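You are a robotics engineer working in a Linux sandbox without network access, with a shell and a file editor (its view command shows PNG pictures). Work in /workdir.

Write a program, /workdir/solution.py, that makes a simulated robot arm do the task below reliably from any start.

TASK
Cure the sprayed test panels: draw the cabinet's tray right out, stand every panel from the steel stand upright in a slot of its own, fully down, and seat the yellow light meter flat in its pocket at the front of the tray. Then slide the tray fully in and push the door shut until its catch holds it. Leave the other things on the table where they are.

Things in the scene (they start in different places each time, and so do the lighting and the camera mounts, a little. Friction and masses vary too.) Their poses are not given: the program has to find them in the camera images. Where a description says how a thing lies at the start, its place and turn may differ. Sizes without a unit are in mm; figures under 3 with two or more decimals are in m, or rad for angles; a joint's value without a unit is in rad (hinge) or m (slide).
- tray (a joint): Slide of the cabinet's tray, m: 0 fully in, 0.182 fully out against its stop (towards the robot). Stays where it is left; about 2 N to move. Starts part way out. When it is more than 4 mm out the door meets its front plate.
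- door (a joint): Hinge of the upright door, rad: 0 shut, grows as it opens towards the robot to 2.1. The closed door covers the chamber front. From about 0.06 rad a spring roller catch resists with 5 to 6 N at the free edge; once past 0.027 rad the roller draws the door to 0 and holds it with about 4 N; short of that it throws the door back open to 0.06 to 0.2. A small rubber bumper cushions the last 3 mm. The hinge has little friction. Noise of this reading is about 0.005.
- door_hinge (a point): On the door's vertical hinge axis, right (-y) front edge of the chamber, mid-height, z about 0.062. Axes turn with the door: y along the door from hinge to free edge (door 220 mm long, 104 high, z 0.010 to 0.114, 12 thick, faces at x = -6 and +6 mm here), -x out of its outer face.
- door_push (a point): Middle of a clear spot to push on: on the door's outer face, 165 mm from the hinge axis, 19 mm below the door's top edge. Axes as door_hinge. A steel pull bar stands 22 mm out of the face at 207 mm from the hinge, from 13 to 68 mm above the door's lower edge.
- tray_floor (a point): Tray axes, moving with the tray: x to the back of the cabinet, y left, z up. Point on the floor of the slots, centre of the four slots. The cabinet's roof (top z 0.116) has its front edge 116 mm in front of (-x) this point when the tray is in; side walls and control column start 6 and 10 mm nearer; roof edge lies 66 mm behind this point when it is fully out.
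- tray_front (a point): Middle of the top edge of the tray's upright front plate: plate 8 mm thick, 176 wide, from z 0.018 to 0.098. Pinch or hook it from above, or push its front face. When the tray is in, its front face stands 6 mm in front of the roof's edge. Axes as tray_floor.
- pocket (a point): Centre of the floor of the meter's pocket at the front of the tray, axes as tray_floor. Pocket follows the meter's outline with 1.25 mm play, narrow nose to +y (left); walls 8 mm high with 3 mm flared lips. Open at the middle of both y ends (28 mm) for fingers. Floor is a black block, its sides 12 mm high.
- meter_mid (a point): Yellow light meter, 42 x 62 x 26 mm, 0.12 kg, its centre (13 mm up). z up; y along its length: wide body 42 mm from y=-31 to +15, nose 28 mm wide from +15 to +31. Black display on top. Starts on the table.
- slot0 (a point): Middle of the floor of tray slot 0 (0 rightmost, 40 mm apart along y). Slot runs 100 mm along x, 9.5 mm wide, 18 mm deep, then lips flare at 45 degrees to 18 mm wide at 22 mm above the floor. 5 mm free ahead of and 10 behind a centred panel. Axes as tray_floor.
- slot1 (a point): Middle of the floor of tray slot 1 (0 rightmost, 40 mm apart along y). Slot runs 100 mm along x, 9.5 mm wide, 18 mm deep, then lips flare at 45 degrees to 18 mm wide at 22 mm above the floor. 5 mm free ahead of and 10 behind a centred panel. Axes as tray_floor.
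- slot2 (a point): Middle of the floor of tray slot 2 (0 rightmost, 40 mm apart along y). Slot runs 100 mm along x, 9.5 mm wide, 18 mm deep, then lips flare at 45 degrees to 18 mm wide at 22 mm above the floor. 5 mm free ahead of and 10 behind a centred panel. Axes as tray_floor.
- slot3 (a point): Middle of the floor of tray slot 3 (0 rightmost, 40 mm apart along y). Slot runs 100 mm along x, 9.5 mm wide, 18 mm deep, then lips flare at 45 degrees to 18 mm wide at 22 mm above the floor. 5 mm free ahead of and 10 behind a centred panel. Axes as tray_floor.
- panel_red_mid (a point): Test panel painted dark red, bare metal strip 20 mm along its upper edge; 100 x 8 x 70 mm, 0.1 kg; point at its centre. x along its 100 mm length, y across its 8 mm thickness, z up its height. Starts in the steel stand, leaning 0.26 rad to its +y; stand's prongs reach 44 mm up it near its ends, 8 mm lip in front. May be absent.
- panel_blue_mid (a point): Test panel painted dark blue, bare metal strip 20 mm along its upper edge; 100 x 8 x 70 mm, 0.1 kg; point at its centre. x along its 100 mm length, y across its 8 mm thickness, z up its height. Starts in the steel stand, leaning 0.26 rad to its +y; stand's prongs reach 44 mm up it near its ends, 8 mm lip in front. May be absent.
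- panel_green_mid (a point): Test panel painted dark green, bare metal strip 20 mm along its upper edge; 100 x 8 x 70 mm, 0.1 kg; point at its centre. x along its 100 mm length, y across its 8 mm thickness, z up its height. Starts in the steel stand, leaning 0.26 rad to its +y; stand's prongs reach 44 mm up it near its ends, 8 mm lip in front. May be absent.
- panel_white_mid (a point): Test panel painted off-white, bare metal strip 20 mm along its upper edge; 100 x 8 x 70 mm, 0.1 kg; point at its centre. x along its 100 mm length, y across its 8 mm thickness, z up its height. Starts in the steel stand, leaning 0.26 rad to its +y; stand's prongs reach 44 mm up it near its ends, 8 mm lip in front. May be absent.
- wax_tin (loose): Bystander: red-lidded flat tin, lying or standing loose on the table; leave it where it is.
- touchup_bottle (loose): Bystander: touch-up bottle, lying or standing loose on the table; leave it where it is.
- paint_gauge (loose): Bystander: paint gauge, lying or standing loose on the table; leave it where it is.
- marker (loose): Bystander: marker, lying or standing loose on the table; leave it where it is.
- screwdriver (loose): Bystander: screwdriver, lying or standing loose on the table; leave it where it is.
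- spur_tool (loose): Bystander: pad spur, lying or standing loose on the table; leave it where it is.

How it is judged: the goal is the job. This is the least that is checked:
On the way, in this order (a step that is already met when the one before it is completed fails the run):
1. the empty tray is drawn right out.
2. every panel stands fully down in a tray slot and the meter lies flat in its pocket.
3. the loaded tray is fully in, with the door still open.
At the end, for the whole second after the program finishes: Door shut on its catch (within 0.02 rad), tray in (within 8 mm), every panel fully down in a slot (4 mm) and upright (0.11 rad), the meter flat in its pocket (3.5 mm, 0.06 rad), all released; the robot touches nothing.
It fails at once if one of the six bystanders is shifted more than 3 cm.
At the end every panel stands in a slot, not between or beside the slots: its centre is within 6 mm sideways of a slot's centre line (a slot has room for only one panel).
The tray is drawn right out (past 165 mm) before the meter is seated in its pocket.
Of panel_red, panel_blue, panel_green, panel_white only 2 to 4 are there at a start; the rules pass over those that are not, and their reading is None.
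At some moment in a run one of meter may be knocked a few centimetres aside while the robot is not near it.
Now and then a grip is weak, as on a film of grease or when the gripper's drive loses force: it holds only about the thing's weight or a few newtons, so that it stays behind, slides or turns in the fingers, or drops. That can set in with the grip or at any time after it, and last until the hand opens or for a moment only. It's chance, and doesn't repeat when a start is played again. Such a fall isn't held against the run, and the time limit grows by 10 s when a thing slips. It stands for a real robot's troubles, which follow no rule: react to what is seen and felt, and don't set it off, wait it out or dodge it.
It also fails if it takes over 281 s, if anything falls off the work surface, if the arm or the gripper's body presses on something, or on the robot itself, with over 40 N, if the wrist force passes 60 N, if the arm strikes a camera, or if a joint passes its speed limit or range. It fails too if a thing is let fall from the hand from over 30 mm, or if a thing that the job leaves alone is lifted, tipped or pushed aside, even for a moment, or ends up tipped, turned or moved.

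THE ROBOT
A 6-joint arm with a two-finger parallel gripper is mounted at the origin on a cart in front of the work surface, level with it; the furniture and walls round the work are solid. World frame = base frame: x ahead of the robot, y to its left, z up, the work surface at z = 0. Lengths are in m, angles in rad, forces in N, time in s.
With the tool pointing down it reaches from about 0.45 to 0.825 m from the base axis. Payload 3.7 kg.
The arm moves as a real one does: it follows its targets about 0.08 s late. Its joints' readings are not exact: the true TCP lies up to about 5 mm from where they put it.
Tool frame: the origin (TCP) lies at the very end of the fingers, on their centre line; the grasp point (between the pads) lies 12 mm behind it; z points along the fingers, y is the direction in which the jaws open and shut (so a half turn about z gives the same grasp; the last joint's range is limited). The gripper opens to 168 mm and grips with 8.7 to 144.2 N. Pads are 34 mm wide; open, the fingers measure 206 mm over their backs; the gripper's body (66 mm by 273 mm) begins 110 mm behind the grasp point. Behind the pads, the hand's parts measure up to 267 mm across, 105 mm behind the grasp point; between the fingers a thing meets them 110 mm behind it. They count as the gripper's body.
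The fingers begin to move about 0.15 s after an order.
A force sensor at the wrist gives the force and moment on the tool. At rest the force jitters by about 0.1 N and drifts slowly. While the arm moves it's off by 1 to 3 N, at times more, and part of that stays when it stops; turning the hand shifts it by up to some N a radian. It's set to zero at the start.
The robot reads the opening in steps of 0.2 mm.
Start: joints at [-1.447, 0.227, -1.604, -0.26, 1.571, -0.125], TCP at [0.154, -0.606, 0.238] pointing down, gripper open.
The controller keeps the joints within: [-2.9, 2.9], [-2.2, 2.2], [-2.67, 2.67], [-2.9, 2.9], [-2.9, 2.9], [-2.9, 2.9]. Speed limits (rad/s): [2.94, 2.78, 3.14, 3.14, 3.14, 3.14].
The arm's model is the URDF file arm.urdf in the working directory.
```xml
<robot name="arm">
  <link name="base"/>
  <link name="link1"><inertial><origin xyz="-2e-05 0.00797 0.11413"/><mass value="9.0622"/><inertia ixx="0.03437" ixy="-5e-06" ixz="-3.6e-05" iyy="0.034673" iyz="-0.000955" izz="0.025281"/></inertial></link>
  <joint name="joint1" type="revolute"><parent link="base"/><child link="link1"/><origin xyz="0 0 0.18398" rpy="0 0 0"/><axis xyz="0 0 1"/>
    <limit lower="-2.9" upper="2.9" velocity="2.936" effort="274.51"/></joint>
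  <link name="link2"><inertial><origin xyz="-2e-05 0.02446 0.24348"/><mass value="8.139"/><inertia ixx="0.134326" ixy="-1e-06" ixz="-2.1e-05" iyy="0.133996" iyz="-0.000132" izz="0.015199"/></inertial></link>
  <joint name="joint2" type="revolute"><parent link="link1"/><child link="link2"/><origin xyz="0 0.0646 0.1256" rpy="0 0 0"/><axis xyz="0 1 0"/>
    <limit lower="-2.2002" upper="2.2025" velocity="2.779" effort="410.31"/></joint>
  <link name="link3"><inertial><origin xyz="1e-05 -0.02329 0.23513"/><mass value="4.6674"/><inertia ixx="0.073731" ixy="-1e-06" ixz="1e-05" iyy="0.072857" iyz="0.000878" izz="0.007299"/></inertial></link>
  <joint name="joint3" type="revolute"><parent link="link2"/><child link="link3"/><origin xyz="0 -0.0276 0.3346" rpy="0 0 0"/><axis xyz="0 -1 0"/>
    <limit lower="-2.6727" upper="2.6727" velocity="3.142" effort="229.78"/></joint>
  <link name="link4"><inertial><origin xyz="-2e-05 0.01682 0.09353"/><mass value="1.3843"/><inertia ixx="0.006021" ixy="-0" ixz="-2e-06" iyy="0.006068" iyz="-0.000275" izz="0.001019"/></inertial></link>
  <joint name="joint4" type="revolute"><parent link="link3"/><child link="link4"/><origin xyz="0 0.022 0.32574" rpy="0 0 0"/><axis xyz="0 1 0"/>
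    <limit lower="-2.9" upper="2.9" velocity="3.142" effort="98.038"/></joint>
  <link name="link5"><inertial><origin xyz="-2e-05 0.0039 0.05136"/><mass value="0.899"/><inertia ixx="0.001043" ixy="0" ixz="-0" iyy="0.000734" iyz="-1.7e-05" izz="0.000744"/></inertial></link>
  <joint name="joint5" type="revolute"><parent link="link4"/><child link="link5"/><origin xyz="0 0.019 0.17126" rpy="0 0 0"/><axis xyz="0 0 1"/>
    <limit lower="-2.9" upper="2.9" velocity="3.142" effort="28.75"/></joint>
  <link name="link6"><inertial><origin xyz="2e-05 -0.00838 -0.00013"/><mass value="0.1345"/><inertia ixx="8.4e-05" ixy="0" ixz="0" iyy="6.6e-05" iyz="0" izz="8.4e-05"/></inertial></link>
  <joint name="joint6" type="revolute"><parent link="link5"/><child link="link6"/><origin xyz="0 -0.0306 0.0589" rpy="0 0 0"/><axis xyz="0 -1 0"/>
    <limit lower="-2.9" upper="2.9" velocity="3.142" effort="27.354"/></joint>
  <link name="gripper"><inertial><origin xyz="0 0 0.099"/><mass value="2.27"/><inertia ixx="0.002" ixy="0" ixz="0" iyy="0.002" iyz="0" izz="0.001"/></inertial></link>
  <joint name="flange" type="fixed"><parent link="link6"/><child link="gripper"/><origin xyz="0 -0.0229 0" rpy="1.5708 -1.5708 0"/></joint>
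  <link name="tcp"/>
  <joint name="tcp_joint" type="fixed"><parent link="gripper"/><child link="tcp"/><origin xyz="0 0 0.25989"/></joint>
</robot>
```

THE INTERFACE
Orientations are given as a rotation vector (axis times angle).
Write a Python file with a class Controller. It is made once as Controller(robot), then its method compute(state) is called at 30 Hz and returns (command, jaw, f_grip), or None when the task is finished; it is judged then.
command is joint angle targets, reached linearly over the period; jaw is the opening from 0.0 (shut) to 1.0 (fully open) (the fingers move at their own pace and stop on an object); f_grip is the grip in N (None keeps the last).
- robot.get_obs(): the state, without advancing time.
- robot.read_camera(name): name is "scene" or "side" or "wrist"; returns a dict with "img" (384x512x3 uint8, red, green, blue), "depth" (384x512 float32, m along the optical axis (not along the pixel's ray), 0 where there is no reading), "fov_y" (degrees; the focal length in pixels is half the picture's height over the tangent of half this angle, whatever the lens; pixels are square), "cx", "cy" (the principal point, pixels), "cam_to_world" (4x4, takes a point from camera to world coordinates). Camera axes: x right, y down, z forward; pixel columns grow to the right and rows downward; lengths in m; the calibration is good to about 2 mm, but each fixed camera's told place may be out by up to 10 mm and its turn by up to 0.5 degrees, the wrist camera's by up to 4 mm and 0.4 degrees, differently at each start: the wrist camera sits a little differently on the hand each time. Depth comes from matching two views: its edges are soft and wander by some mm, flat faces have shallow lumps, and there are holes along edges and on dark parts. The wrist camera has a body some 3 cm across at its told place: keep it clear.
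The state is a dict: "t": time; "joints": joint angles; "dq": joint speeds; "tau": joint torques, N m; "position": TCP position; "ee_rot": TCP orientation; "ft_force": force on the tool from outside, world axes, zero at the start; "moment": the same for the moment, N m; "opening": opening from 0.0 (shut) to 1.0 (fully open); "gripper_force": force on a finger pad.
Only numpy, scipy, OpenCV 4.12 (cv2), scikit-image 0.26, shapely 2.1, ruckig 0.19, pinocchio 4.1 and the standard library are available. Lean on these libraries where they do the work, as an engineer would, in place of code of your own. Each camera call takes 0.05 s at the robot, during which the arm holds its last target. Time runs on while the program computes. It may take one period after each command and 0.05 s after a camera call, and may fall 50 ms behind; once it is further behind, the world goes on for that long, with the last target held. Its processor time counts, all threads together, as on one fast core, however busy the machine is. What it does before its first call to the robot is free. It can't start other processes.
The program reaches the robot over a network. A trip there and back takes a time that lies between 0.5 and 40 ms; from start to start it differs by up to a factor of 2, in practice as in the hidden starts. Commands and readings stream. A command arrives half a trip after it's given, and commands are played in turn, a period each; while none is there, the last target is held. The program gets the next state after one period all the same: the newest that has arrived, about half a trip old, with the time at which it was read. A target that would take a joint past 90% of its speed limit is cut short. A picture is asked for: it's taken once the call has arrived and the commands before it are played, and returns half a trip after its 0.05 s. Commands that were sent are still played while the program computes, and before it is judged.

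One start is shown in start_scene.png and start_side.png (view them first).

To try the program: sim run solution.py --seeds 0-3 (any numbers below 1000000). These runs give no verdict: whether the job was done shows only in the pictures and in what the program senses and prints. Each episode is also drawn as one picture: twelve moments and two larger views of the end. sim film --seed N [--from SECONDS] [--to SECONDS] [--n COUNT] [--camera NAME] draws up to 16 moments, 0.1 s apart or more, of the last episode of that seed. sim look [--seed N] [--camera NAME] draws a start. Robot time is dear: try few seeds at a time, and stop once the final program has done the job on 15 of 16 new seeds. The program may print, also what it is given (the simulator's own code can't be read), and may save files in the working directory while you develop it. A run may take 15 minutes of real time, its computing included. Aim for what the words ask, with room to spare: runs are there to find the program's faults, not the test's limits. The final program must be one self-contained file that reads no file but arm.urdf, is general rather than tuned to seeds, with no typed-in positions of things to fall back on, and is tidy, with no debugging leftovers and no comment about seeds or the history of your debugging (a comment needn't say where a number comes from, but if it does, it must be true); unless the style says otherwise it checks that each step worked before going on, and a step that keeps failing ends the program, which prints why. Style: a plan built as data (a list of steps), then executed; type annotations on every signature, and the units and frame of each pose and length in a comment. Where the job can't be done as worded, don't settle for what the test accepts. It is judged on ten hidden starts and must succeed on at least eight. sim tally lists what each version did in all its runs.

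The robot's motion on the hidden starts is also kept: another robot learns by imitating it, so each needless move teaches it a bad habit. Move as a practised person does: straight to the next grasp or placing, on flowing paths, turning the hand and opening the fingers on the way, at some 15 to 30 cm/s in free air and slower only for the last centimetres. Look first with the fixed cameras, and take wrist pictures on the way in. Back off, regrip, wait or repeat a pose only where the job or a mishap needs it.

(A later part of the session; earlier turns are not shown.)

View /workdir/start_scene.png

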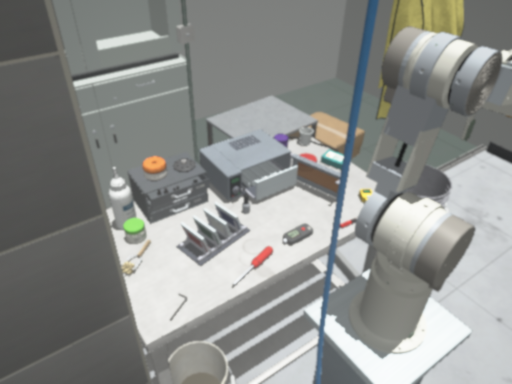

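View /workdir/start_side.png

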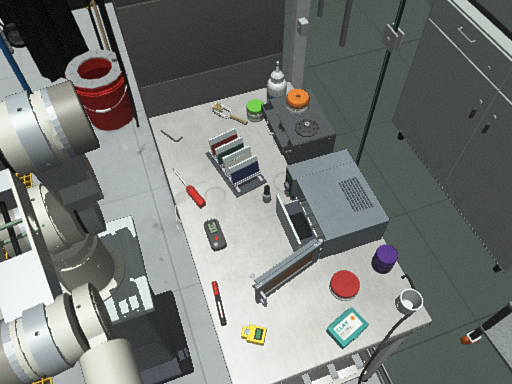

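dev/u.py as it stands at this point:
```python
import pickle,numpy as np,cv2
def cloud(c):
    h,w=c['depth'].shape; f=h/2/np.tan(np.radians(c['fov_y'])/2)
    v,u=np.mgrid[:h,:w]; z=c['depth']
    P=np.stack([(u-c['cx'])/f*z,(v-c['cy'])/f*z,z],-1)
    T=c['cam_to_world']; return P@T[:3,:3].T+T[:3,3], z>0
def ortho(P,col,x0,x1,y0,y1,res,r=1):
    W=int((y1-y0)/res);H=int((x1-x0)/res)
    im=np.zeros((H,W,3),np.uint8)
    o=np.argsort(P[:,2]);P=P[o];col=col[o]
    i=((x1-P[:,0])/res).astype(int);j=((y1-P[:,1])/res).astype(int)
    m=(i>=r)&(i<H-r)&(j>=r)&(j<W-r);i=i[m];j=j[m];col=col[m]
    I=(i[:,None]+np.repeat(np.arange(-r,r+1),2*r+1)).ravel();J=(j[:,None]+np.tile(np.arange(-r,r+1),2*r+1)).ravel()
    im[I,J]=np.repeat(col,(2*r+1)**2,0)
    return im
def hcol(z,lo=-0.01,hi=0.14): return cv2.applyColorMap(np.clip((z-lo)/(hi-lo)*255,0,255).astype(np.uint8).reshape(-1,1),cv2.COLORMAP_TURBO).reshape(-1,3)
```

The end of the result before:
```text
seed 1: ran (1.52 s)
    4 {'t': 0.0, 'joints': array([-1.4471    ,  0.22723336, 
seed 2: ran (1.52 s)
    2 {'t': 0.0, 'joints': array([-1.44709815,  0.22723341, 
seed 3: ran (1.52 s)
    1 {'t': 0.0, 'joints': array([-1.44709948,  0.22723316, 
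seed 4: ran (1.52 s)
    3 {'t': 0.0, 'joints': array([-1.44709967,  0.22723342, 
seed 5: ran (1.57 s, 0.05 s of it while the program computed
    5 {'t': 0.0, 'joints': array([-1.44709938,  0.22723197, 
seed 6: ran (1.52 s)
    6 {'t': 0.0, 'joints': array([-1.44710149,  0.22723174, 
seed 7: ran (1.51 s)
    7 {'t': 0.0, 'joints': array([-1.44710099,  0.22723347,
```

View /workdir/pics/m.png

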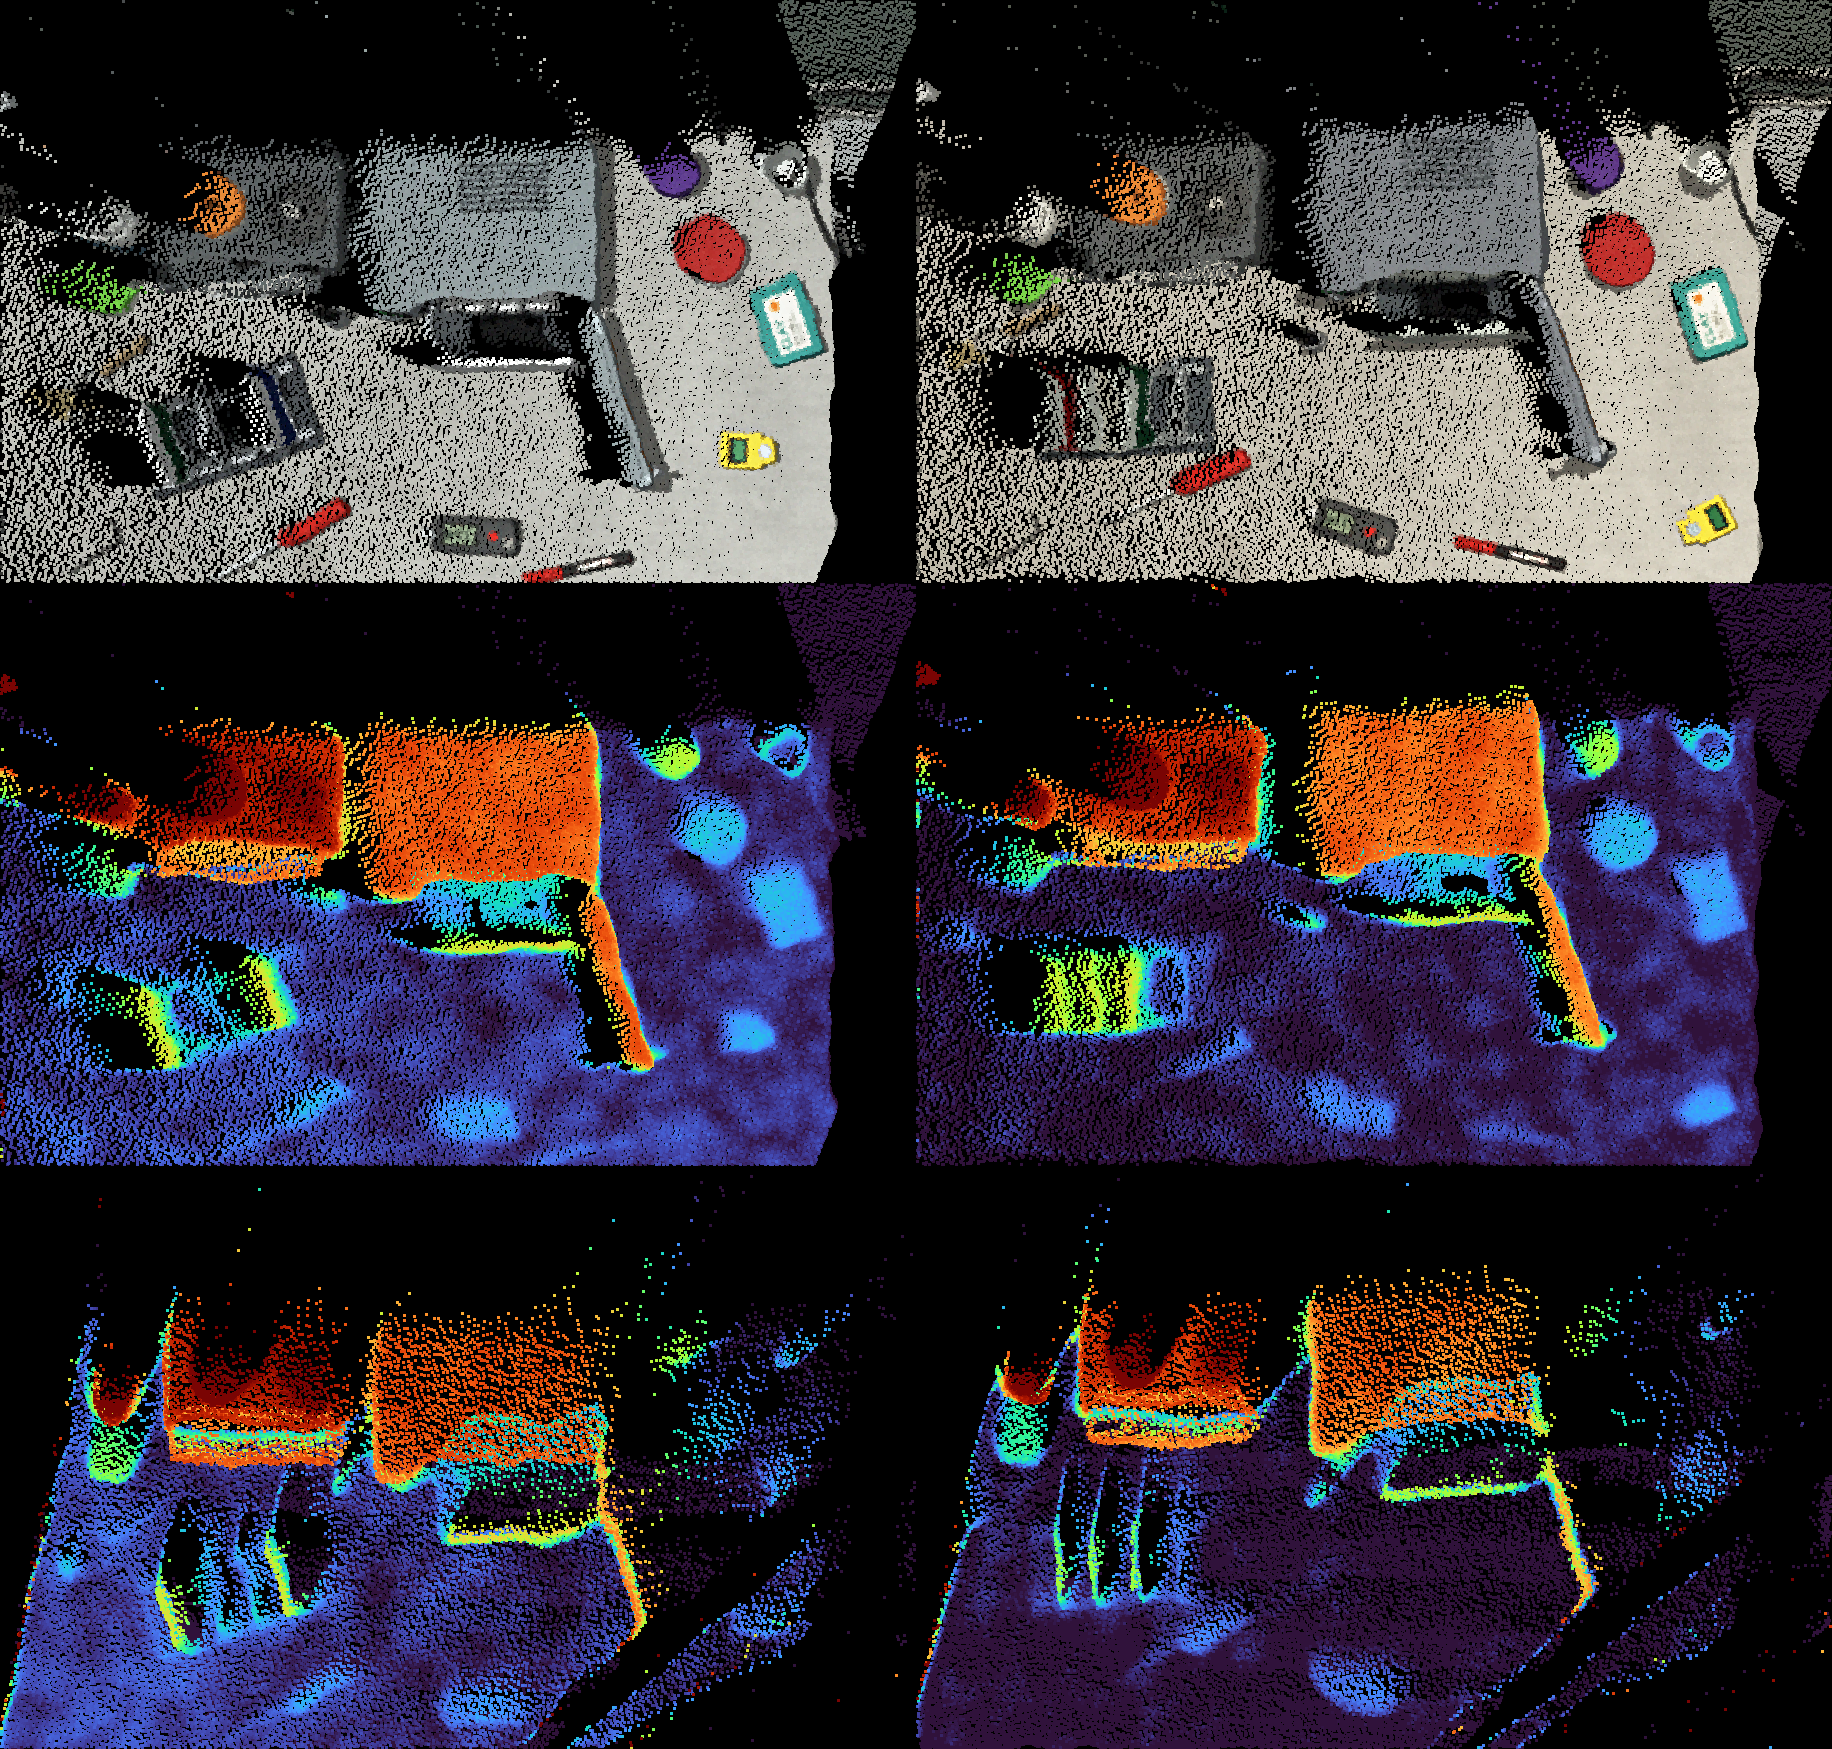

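```bash
cd /workdir; cat > dev/core.py <<'E'
import pickle,numpy as np,os,pinocchio as pin
from scipy.spatial.transform import Rotation as Rot
from collections import deque
DT=1/30
FLIP=np.diag([1.,-1,-1])
def rot(p): return Rot.from_rotvec([p[4],p[5],0]).as_matrix()@Rot.from_rotvec([0,0,p[3]]).as_matrix()@FLIP
class Base:
    def __init__(s,robot):
        s.r=robot; s.m=pin.buildModelFromUrdf('arm.urdf'); s.d=s.m.createData(); s.f=s.m.getFrameId('tcp')
        s.gen=None; s.log=[]; s.pics=[]; s.jaw=1.; s.fg=30.
        k=np.hanning(12)[1:-1]; s.k=k/k.sum()
    def ik(s,p,q):
        T=pin.SE3(rot(p),p[:3].copy()); q=q.copy()
        for _ in range(20):
            J=pin.computeFrameJacobian(s.m,s.d,q,s.f); pin.framesForwardKinematics(s.m,s.d,q)
            e=pin.log6(s.d.oMf[s.f].actInv(T)).vector
            if np.linalg.norm(e)<1e-6:break
            q+=np.linalg.solve(J.T@J+1e-6*np.eye(6),J.T@e)
        return q
    def compute(s,st):
        s.st=st
        if s.gen is None:
            R=Rot.from_rotvec(st['ee_rot']).as_matrix()
            s.p=np.r_[st['position'],np.arctan2(R[1,0],R[0,0]),0,0]; s.q=st['joints'].copy()
            s.h=deque([s.p.copy()]*len(s.k),len(s.k)); s.gen=s.run()
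        try: next(s.gen)
        except StopIteration:
            pickle.dump((s.log,s.pics),open(f'/workdir/data/{s.name}_{int(abs(s.pics[0]["cam_to_world"][0,3])*1e5)}.pkl','wb')); return None
        s.h.append(s.p.copy()); c=s.k@np.array(s.h); s.q=s.ik(c,s.q)
        s.log.append((st,c,s.q.copy(),s.jaw))
        return s.q,s.jaw,s.fg
    def go(s,p,v=0.25):
        p=np.array(list(p)+[0]*(6-len(p)),float); a=s.p.copy()
        n=max(1,int(np.ceil(max(np.linalg.norm(p[:3]-a[:3])/v,np.abs(p[3:]-a[3:]).max()/1.4)/DT)))
        for i in range(n): s.p=a+(p-a)*(i+1)/n; yield
    def wait(s,t):
        for i in range(int(t/DT)): yield
    def pic(s,n='wrist'):
        c=s.r.read_camera(n); c['st']=s.r.get_obs(); c['name']=n; s.pics.append(c); return c
E
cat dev/core.py > dev/s1.py; cat >> dev/s1.py <<'E'
class Controller(Base):
    name='s1'
    def run(s):
        s.pic('side'); print(s.p)
        y=s.p[3]
        def look(p):
            yield from s.go(p); yield from s.wait(0.55); s.pic(); print(s.q.round(2))
        s.jaw=0.55
        yield from look([0.45,-0.36,0.13,-0.8])
        s.jaw=0.2
        yield from s.go([0.45,-0.33,0.2,-1.0])
        yield from look([0.56,-0.06,0.2,-np.pi/2])
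        yield from look([0.56,-0.06,0.14,-np.pi/2])
        yield from look([0.54,-0.06,0.2,0])
        yield from look([0.48,0.3,0.2,0.3])
        yield from look([0.48,0.28,0.13,0.3,-0.26*np.cos(.3),-0.26*np.sin(.3)])
        s.jaw=0
        yield from look([0.48,0.28,0.13,0.3,0,0]); s.pic('side'); s.pic('scene')
E
sim run dev/s1.py --seeds 0; ls data
```

```text
seed 0: ran (12.1 s)
  peaks (forces smoothed over 0.04 s; joint_speed as a share of its limit): {'wrist_N': 4.23, 'joint_speed': 0.44}
  printed:
    [ 0.15389067 -0.60555718  0.23797443 -1.32199836  0.          0.        ]
    [-0.81  0.23 -1.97 -0.63  1.57 -0.01]
    [-0.25  0.09 -1.89 -0.41  1.57  1.33]
    [-0.25  0.18 -2.   -0.61  1.57  1.33]
    [-0.25  0.03 -1.96 -0.41  1.57 -0.25]
    [ 0.42  0.09 -1.88 -0.41  1.57  0.12]
    [ 0.53  0.24 -1.95 -0.56  1.32  0.24]
    [ 0.39  0.18 -2.04 -0.64  1.57  0.09]
seed 0 drawn, picture: /workdir/pics/film_9_0.png
1 run
cap0.pkl
cap1.pkl
cap2.pkl
cap3.pkl
cap4.pkl
cap5.pkl
cap6.pkl
cap7.pkl
s1_27194.pkl
```

```bash
cd /workdir; cat > dev/show.py <<'E'
import sys;sys.path.insert(0,'dev')
from u import *
log,pics=pickle.load(open(sys.argv[1],'rb'))
idx=[int(a) for a in sys.argv[2:]]
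ims=[cv2.resize(pics[i]['img'][...,::-1],None,fx=2,fy=2,interpolation=cv2.INTER_CUBIC) for i in idx]
if len(ims)%2: ims.append(ims[0]*0)
cv2.imwrite('pics/m.png',np.vstack([np.hstack(ims[i:i+2]) for i in range(0,len(ims),2)]))
E
python dev/show.py data/s1_27194.pkl 1 2 3 4; cp pics/m.png pics/m1.png;python dev/show.py data/s1_27194.pkl 5 6 7 8
```

View /workdir/pics/m1.png

View /workdir/pics/m.png

View /workdir/pics/film_9_0.png

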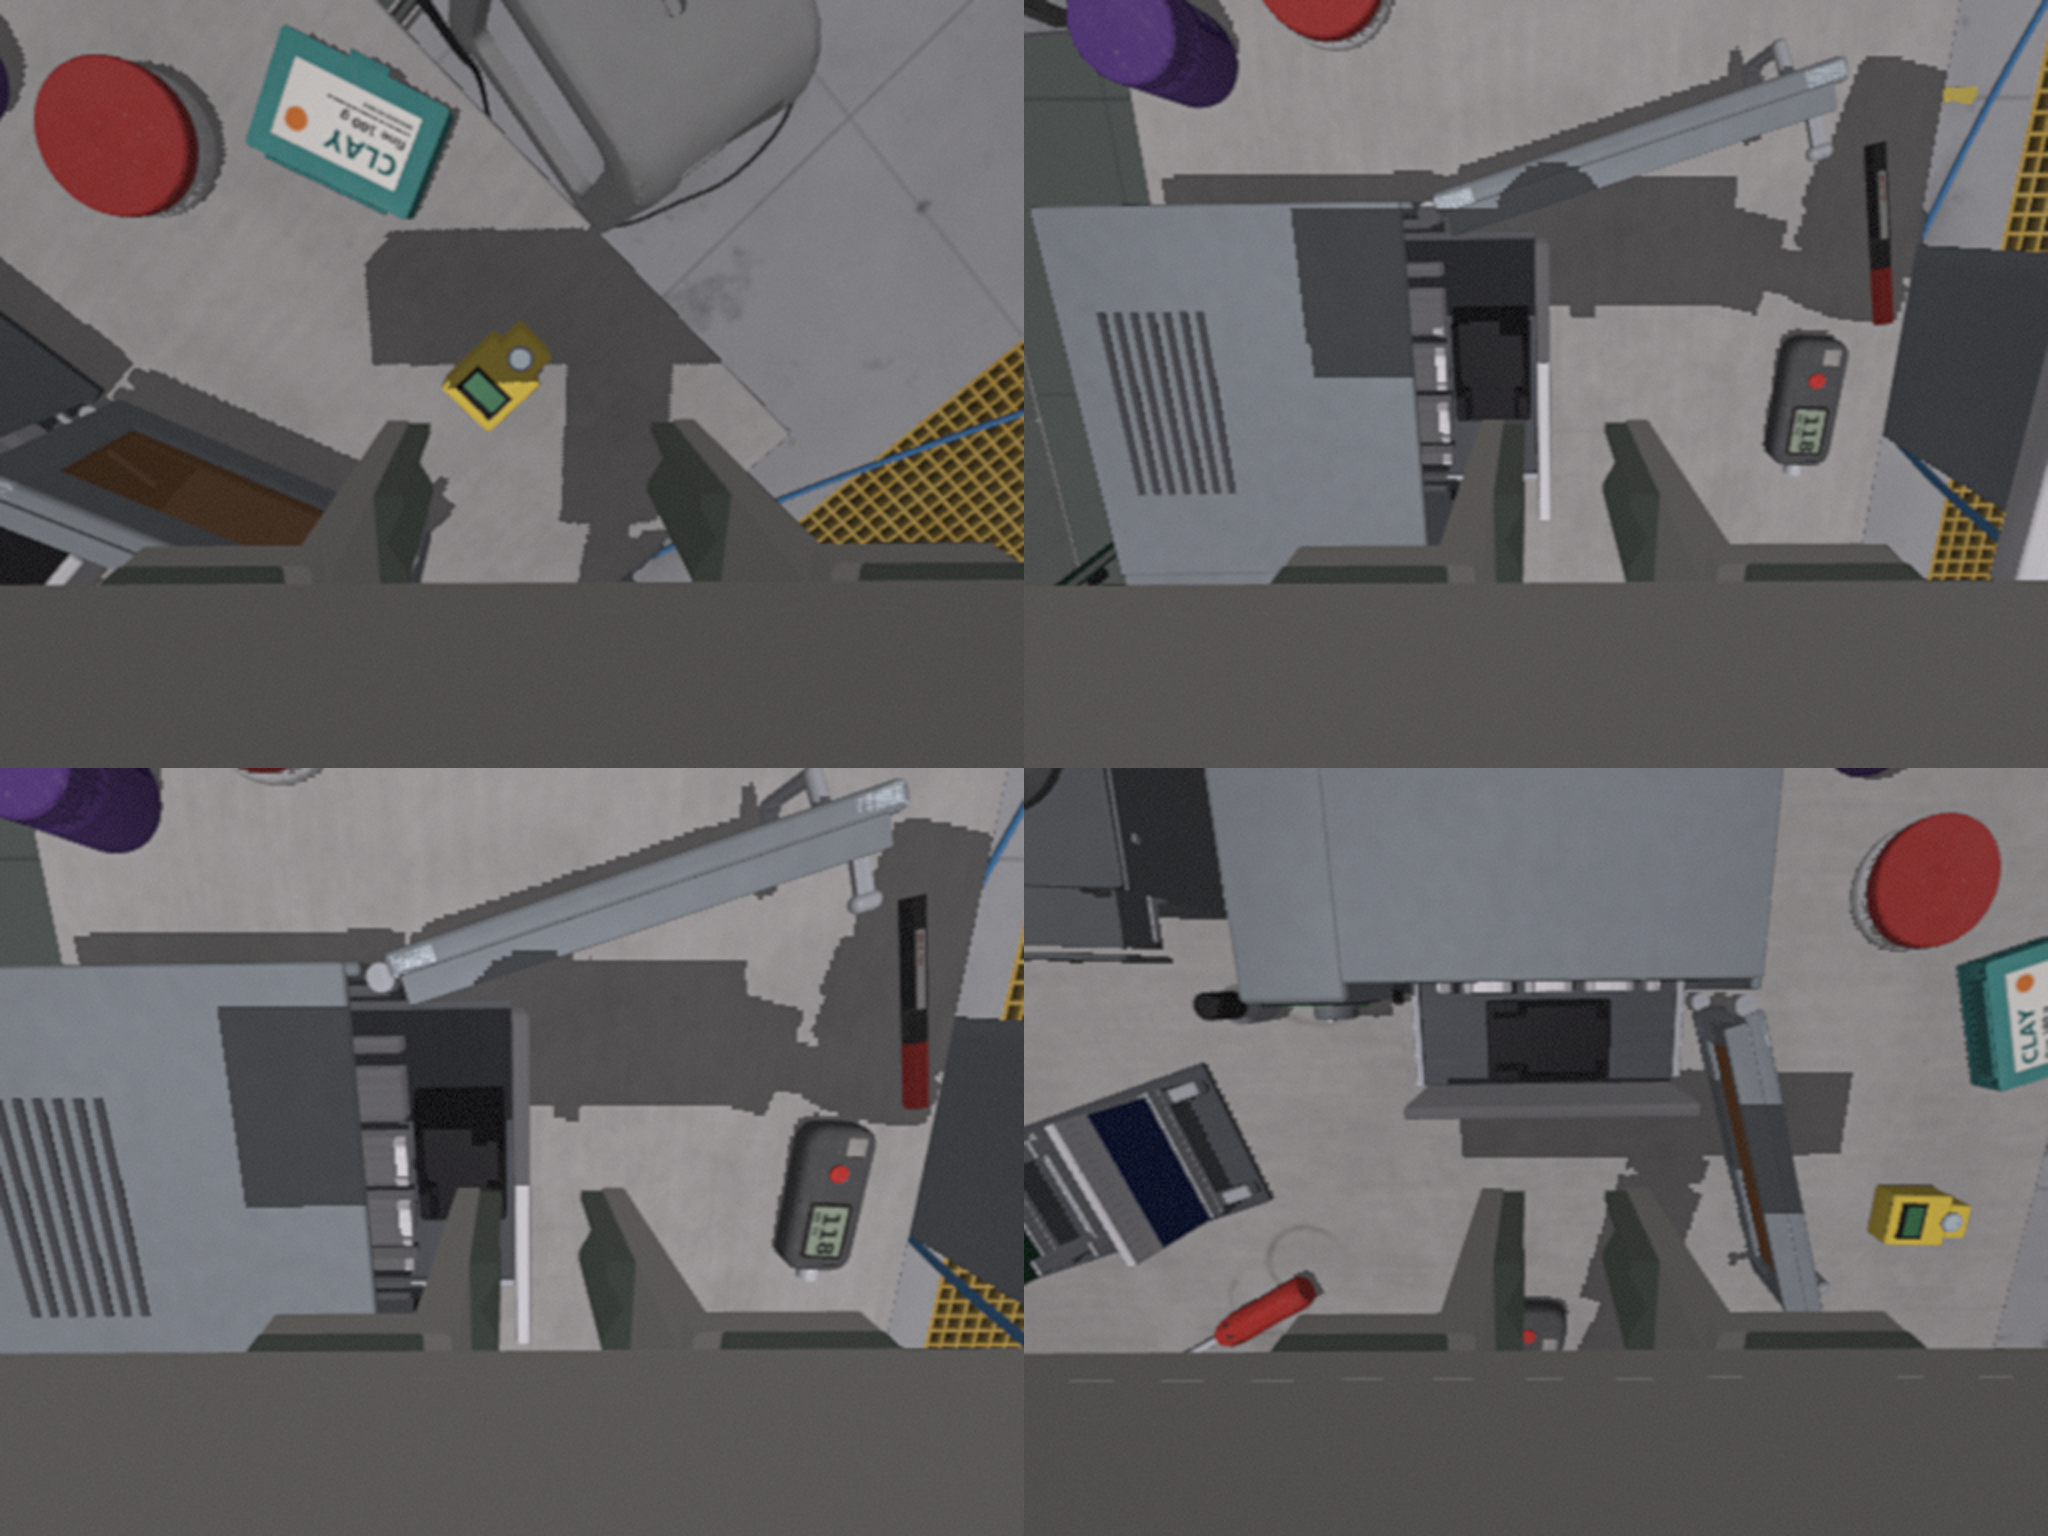

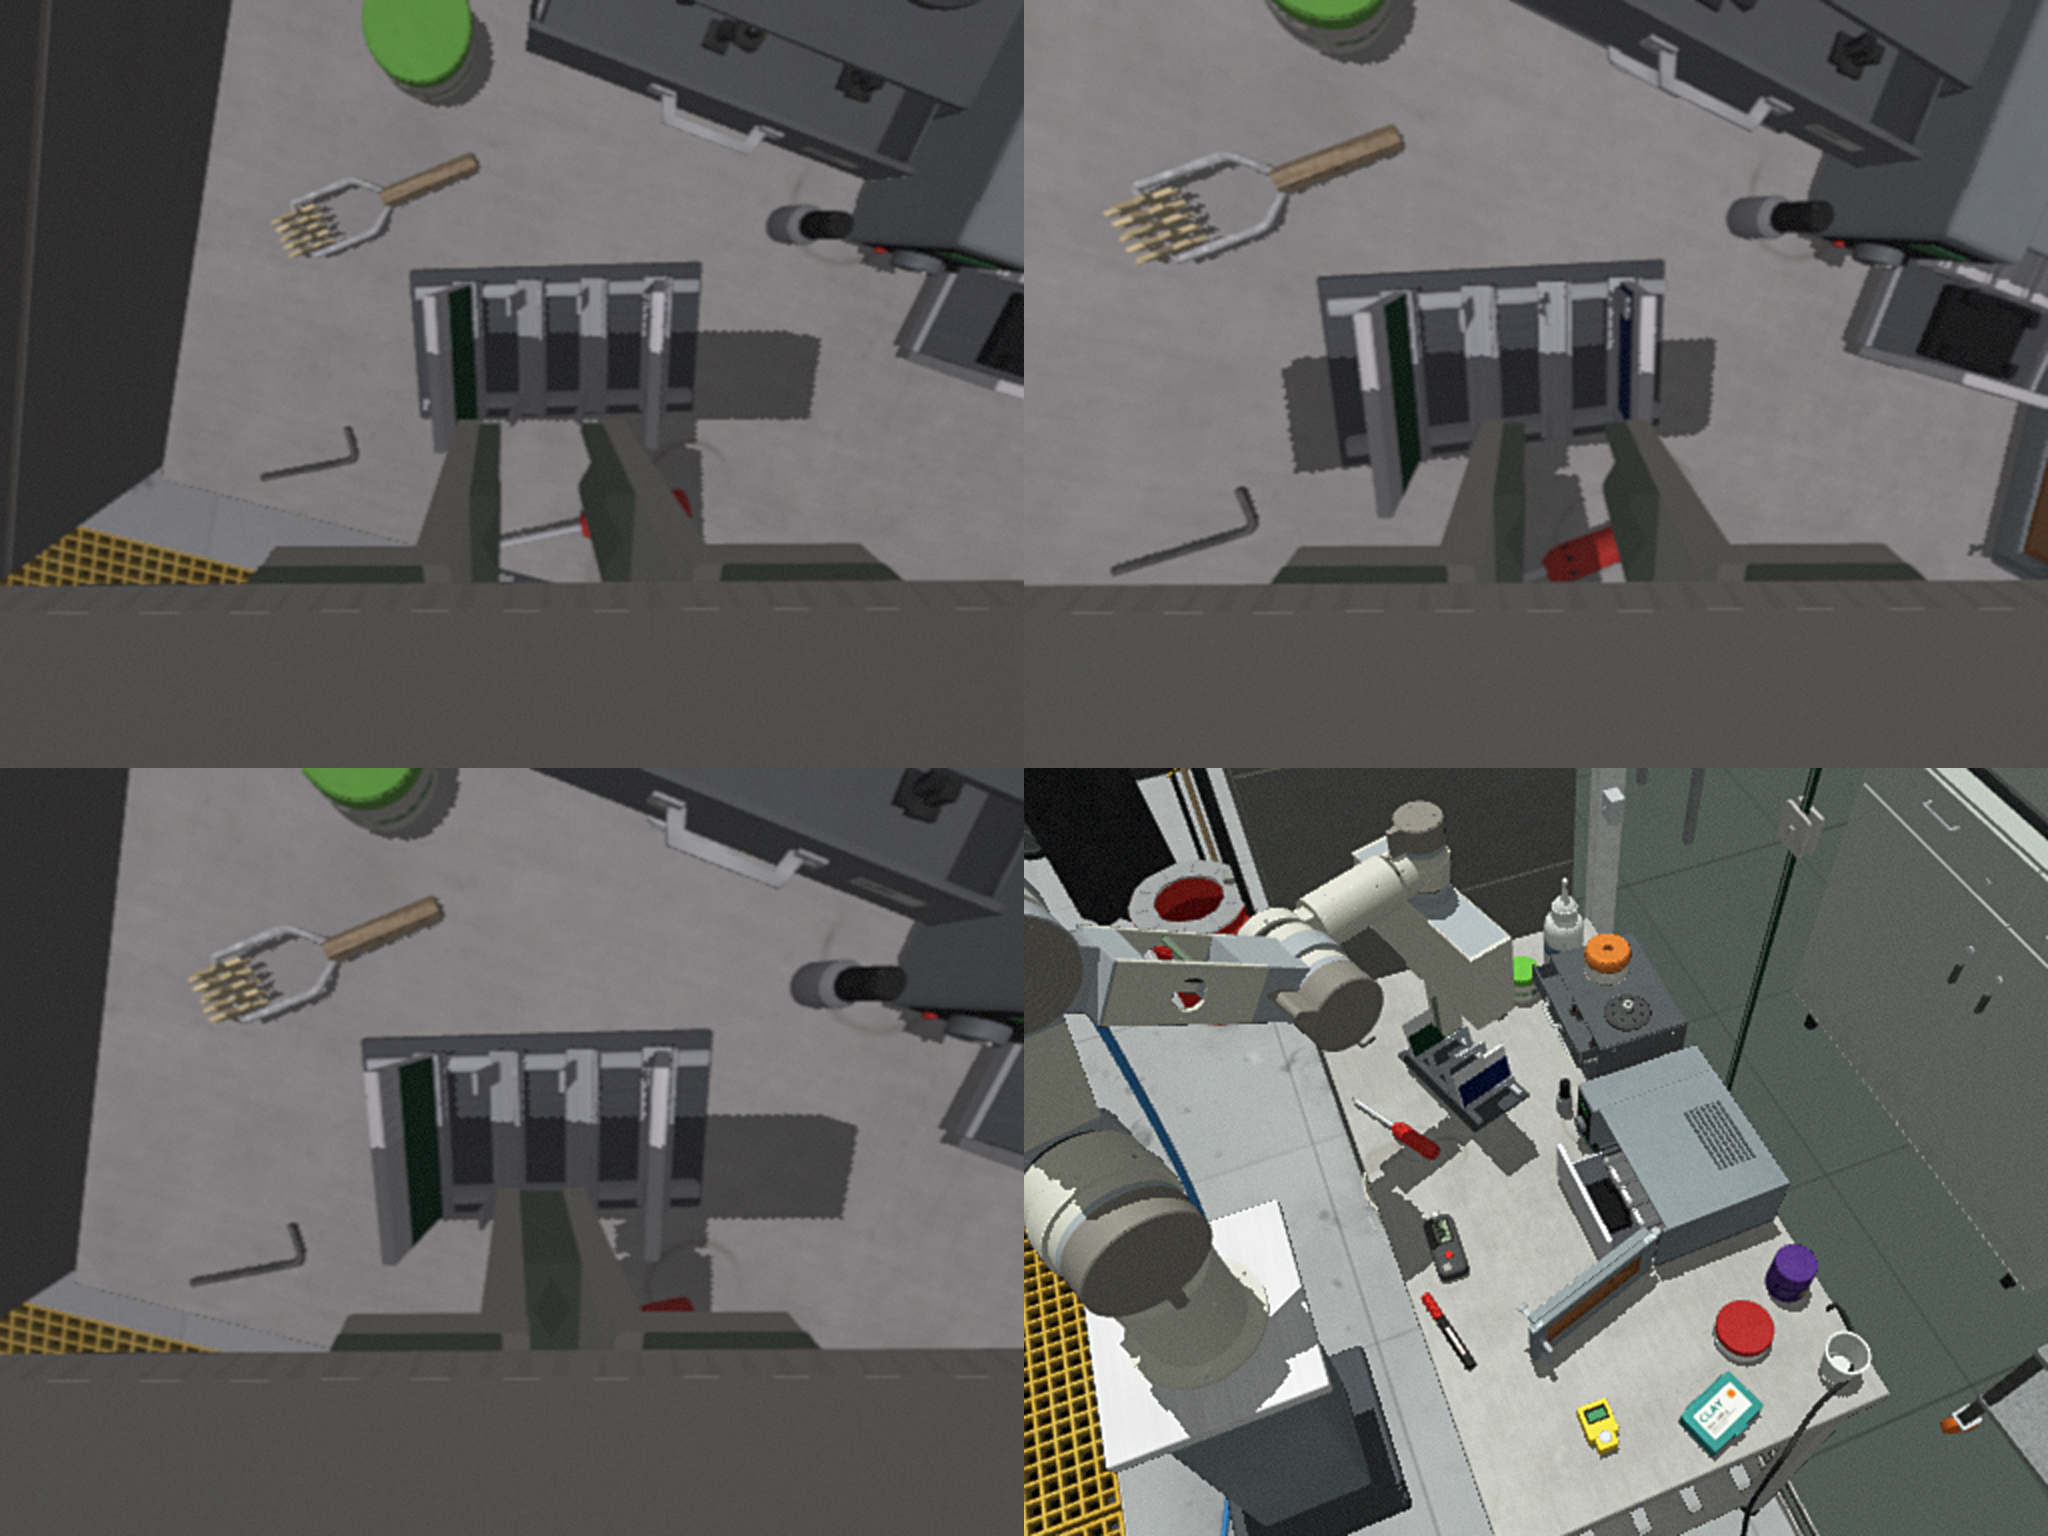

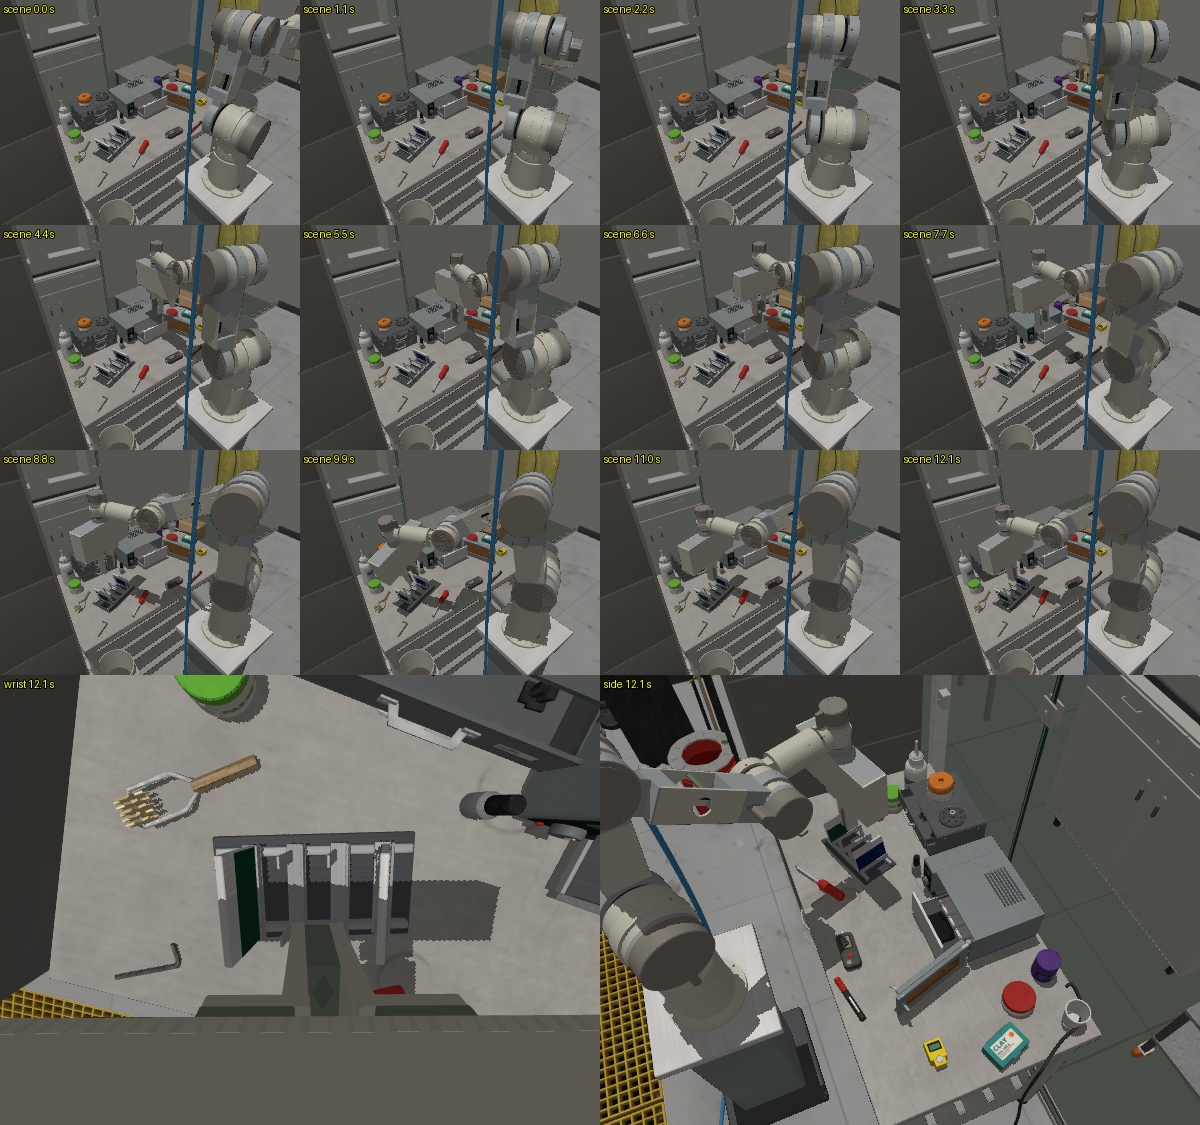

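```bash
cd /workdir; cat > dev/v2.py <<'E'
import sys;sys.path.insert(0,'dev')
from u import *
from scipy.spatial.transform import Rotation as Rot
log,pics=pickle.load(open(sys.argv[1],'rb'))
ims=[]
for i in map(int,sys.argv[2:]):
    c=pics[i];P,m=cloud(c); h=hcol(P[...,2].ravel()).reshape(384,512,3);h[~m]=0
    ims.append(cv2.resize(h,None,fx=2,fy=2,interpolation=cv2.INTER_NEAREST))
    T=np.eye(4);T[:3,:3]=Rot.from_rotvec(c['st']['ee_rot']).as_matrix();T[:3,3]=c['st']['position']
    print((np.linalg.inv(T)@c['cam_to_world']).round(4)[:3].ravel(), c['depth'][m].min(),c['st']['opening'])
cv2.imwrite('pics/m.png',np.vstack([np.hstack(ims[i:i+2]) for i in range(0,len(ims),2)]))
E
python dev/v2.py data/s1_27194.pkl 1 3 4 6; python -c "
import pickle,numpy as np,glob
from scipy.spatial.transform import Rotation as Rot
for f in sorted(glob.glob('data/cap*')):
    d=pickle.load(open(f,'rb'));st=d['st'];c=d['wrist']
    T=np.eye(4);T[:3,:3]=Rot.from_rotvec(st['ee_rot']).as_matrix();T[:3,3]=st['position']
    A=np.linalg.inv(T)@c['cam_to_world'];print(A[:3,3].round(4),Rot.from_matrix(A[:3,:3]).as_euler('ZXY',True).round(2),c['fov_y'],c['cx'],c['cy'])
"
```

View /workdir/pics/m.png

```text
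[-2.000e-04 -9.604e-01 -2.786e-01  9.540e-02  1.000e+00 -2.000e-04
 -1.000e-04 -1.160e-02 -0.000e+00 -2.786e-01  9.604e-01 -2.202e-01] 0.066454746 0.5503809070348769
[-8.000e-04 -9.604e-01 -2.785e-01  9.550e-02  1.000e+00 -9.000e-04
  2.000e-04 -1.130e-02 -4.000e-04 -2.785e-01  9.604e-01 -2.201e-01] 0.06608387 0.19952981787882393
[-6.000e-04 -9.606e-01 -2.780e-01  9.540e-02  1.000e+00 -6.000e-04
 -0.000e+00 -1.150e-02 -1.000e-04 -2.780e-01  9.606e-01 -2.206e-01] 0.0662712 0.19952981787882393
[-5.000e-04 -9.604e-01 -2.786e-01  9.540e-02  1.000e+00 -5.000e-04
 -0.000e+00 -1.150e-02 -1.000e-04 -2.786e-01  9.604e-01 -2.202e-01] 0.06639431 0.19952981787882393
[ 0.0954 -0.0114 -0.2204] [ 90.04 -16.17   0.  ] 69.1073593972212 255.1970191689263 189.46895185407394
[ 0.0954 -0.0114 -0.2204] [ 90.04 -16.17   0.  ] 69.1073593972212 255.1970191689263 189.46895185407394
[ 0.0954 -0.0114 -0.2204] [ 90.04 -16.17   0.  ] 69.1073593972212 255.1970191689263 189.46895185407394
[ 0.0954 -0.0114 -0.2204] [ 90.04 -16.17   0.  ] 69.1073593972212 255.1970191689263 189.46895185407394
[ 0.0954 -0.0114 -0.2204] [ 90.04 -16.17   0.  ] 69.1073593972212 255.1970191689263 189.46895185407394
[ 0.0954 -0.0114 -0.2204] [ 90.04 -16.17   0.  ] 69.1073593972212 255.1970191689263 189.46895185407394
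[ 0.0954 -0.0114 -0.2204] [ 90.04 -16.17   0.  ] 69.1073593972212 255.1970191689263 189.46895185407394
[ 0.0954 -0.0114 -0.2204] [ 90.04 -16.17   0.  ] 69.1073593972212 255.1970191689263 189.46895185407394
```

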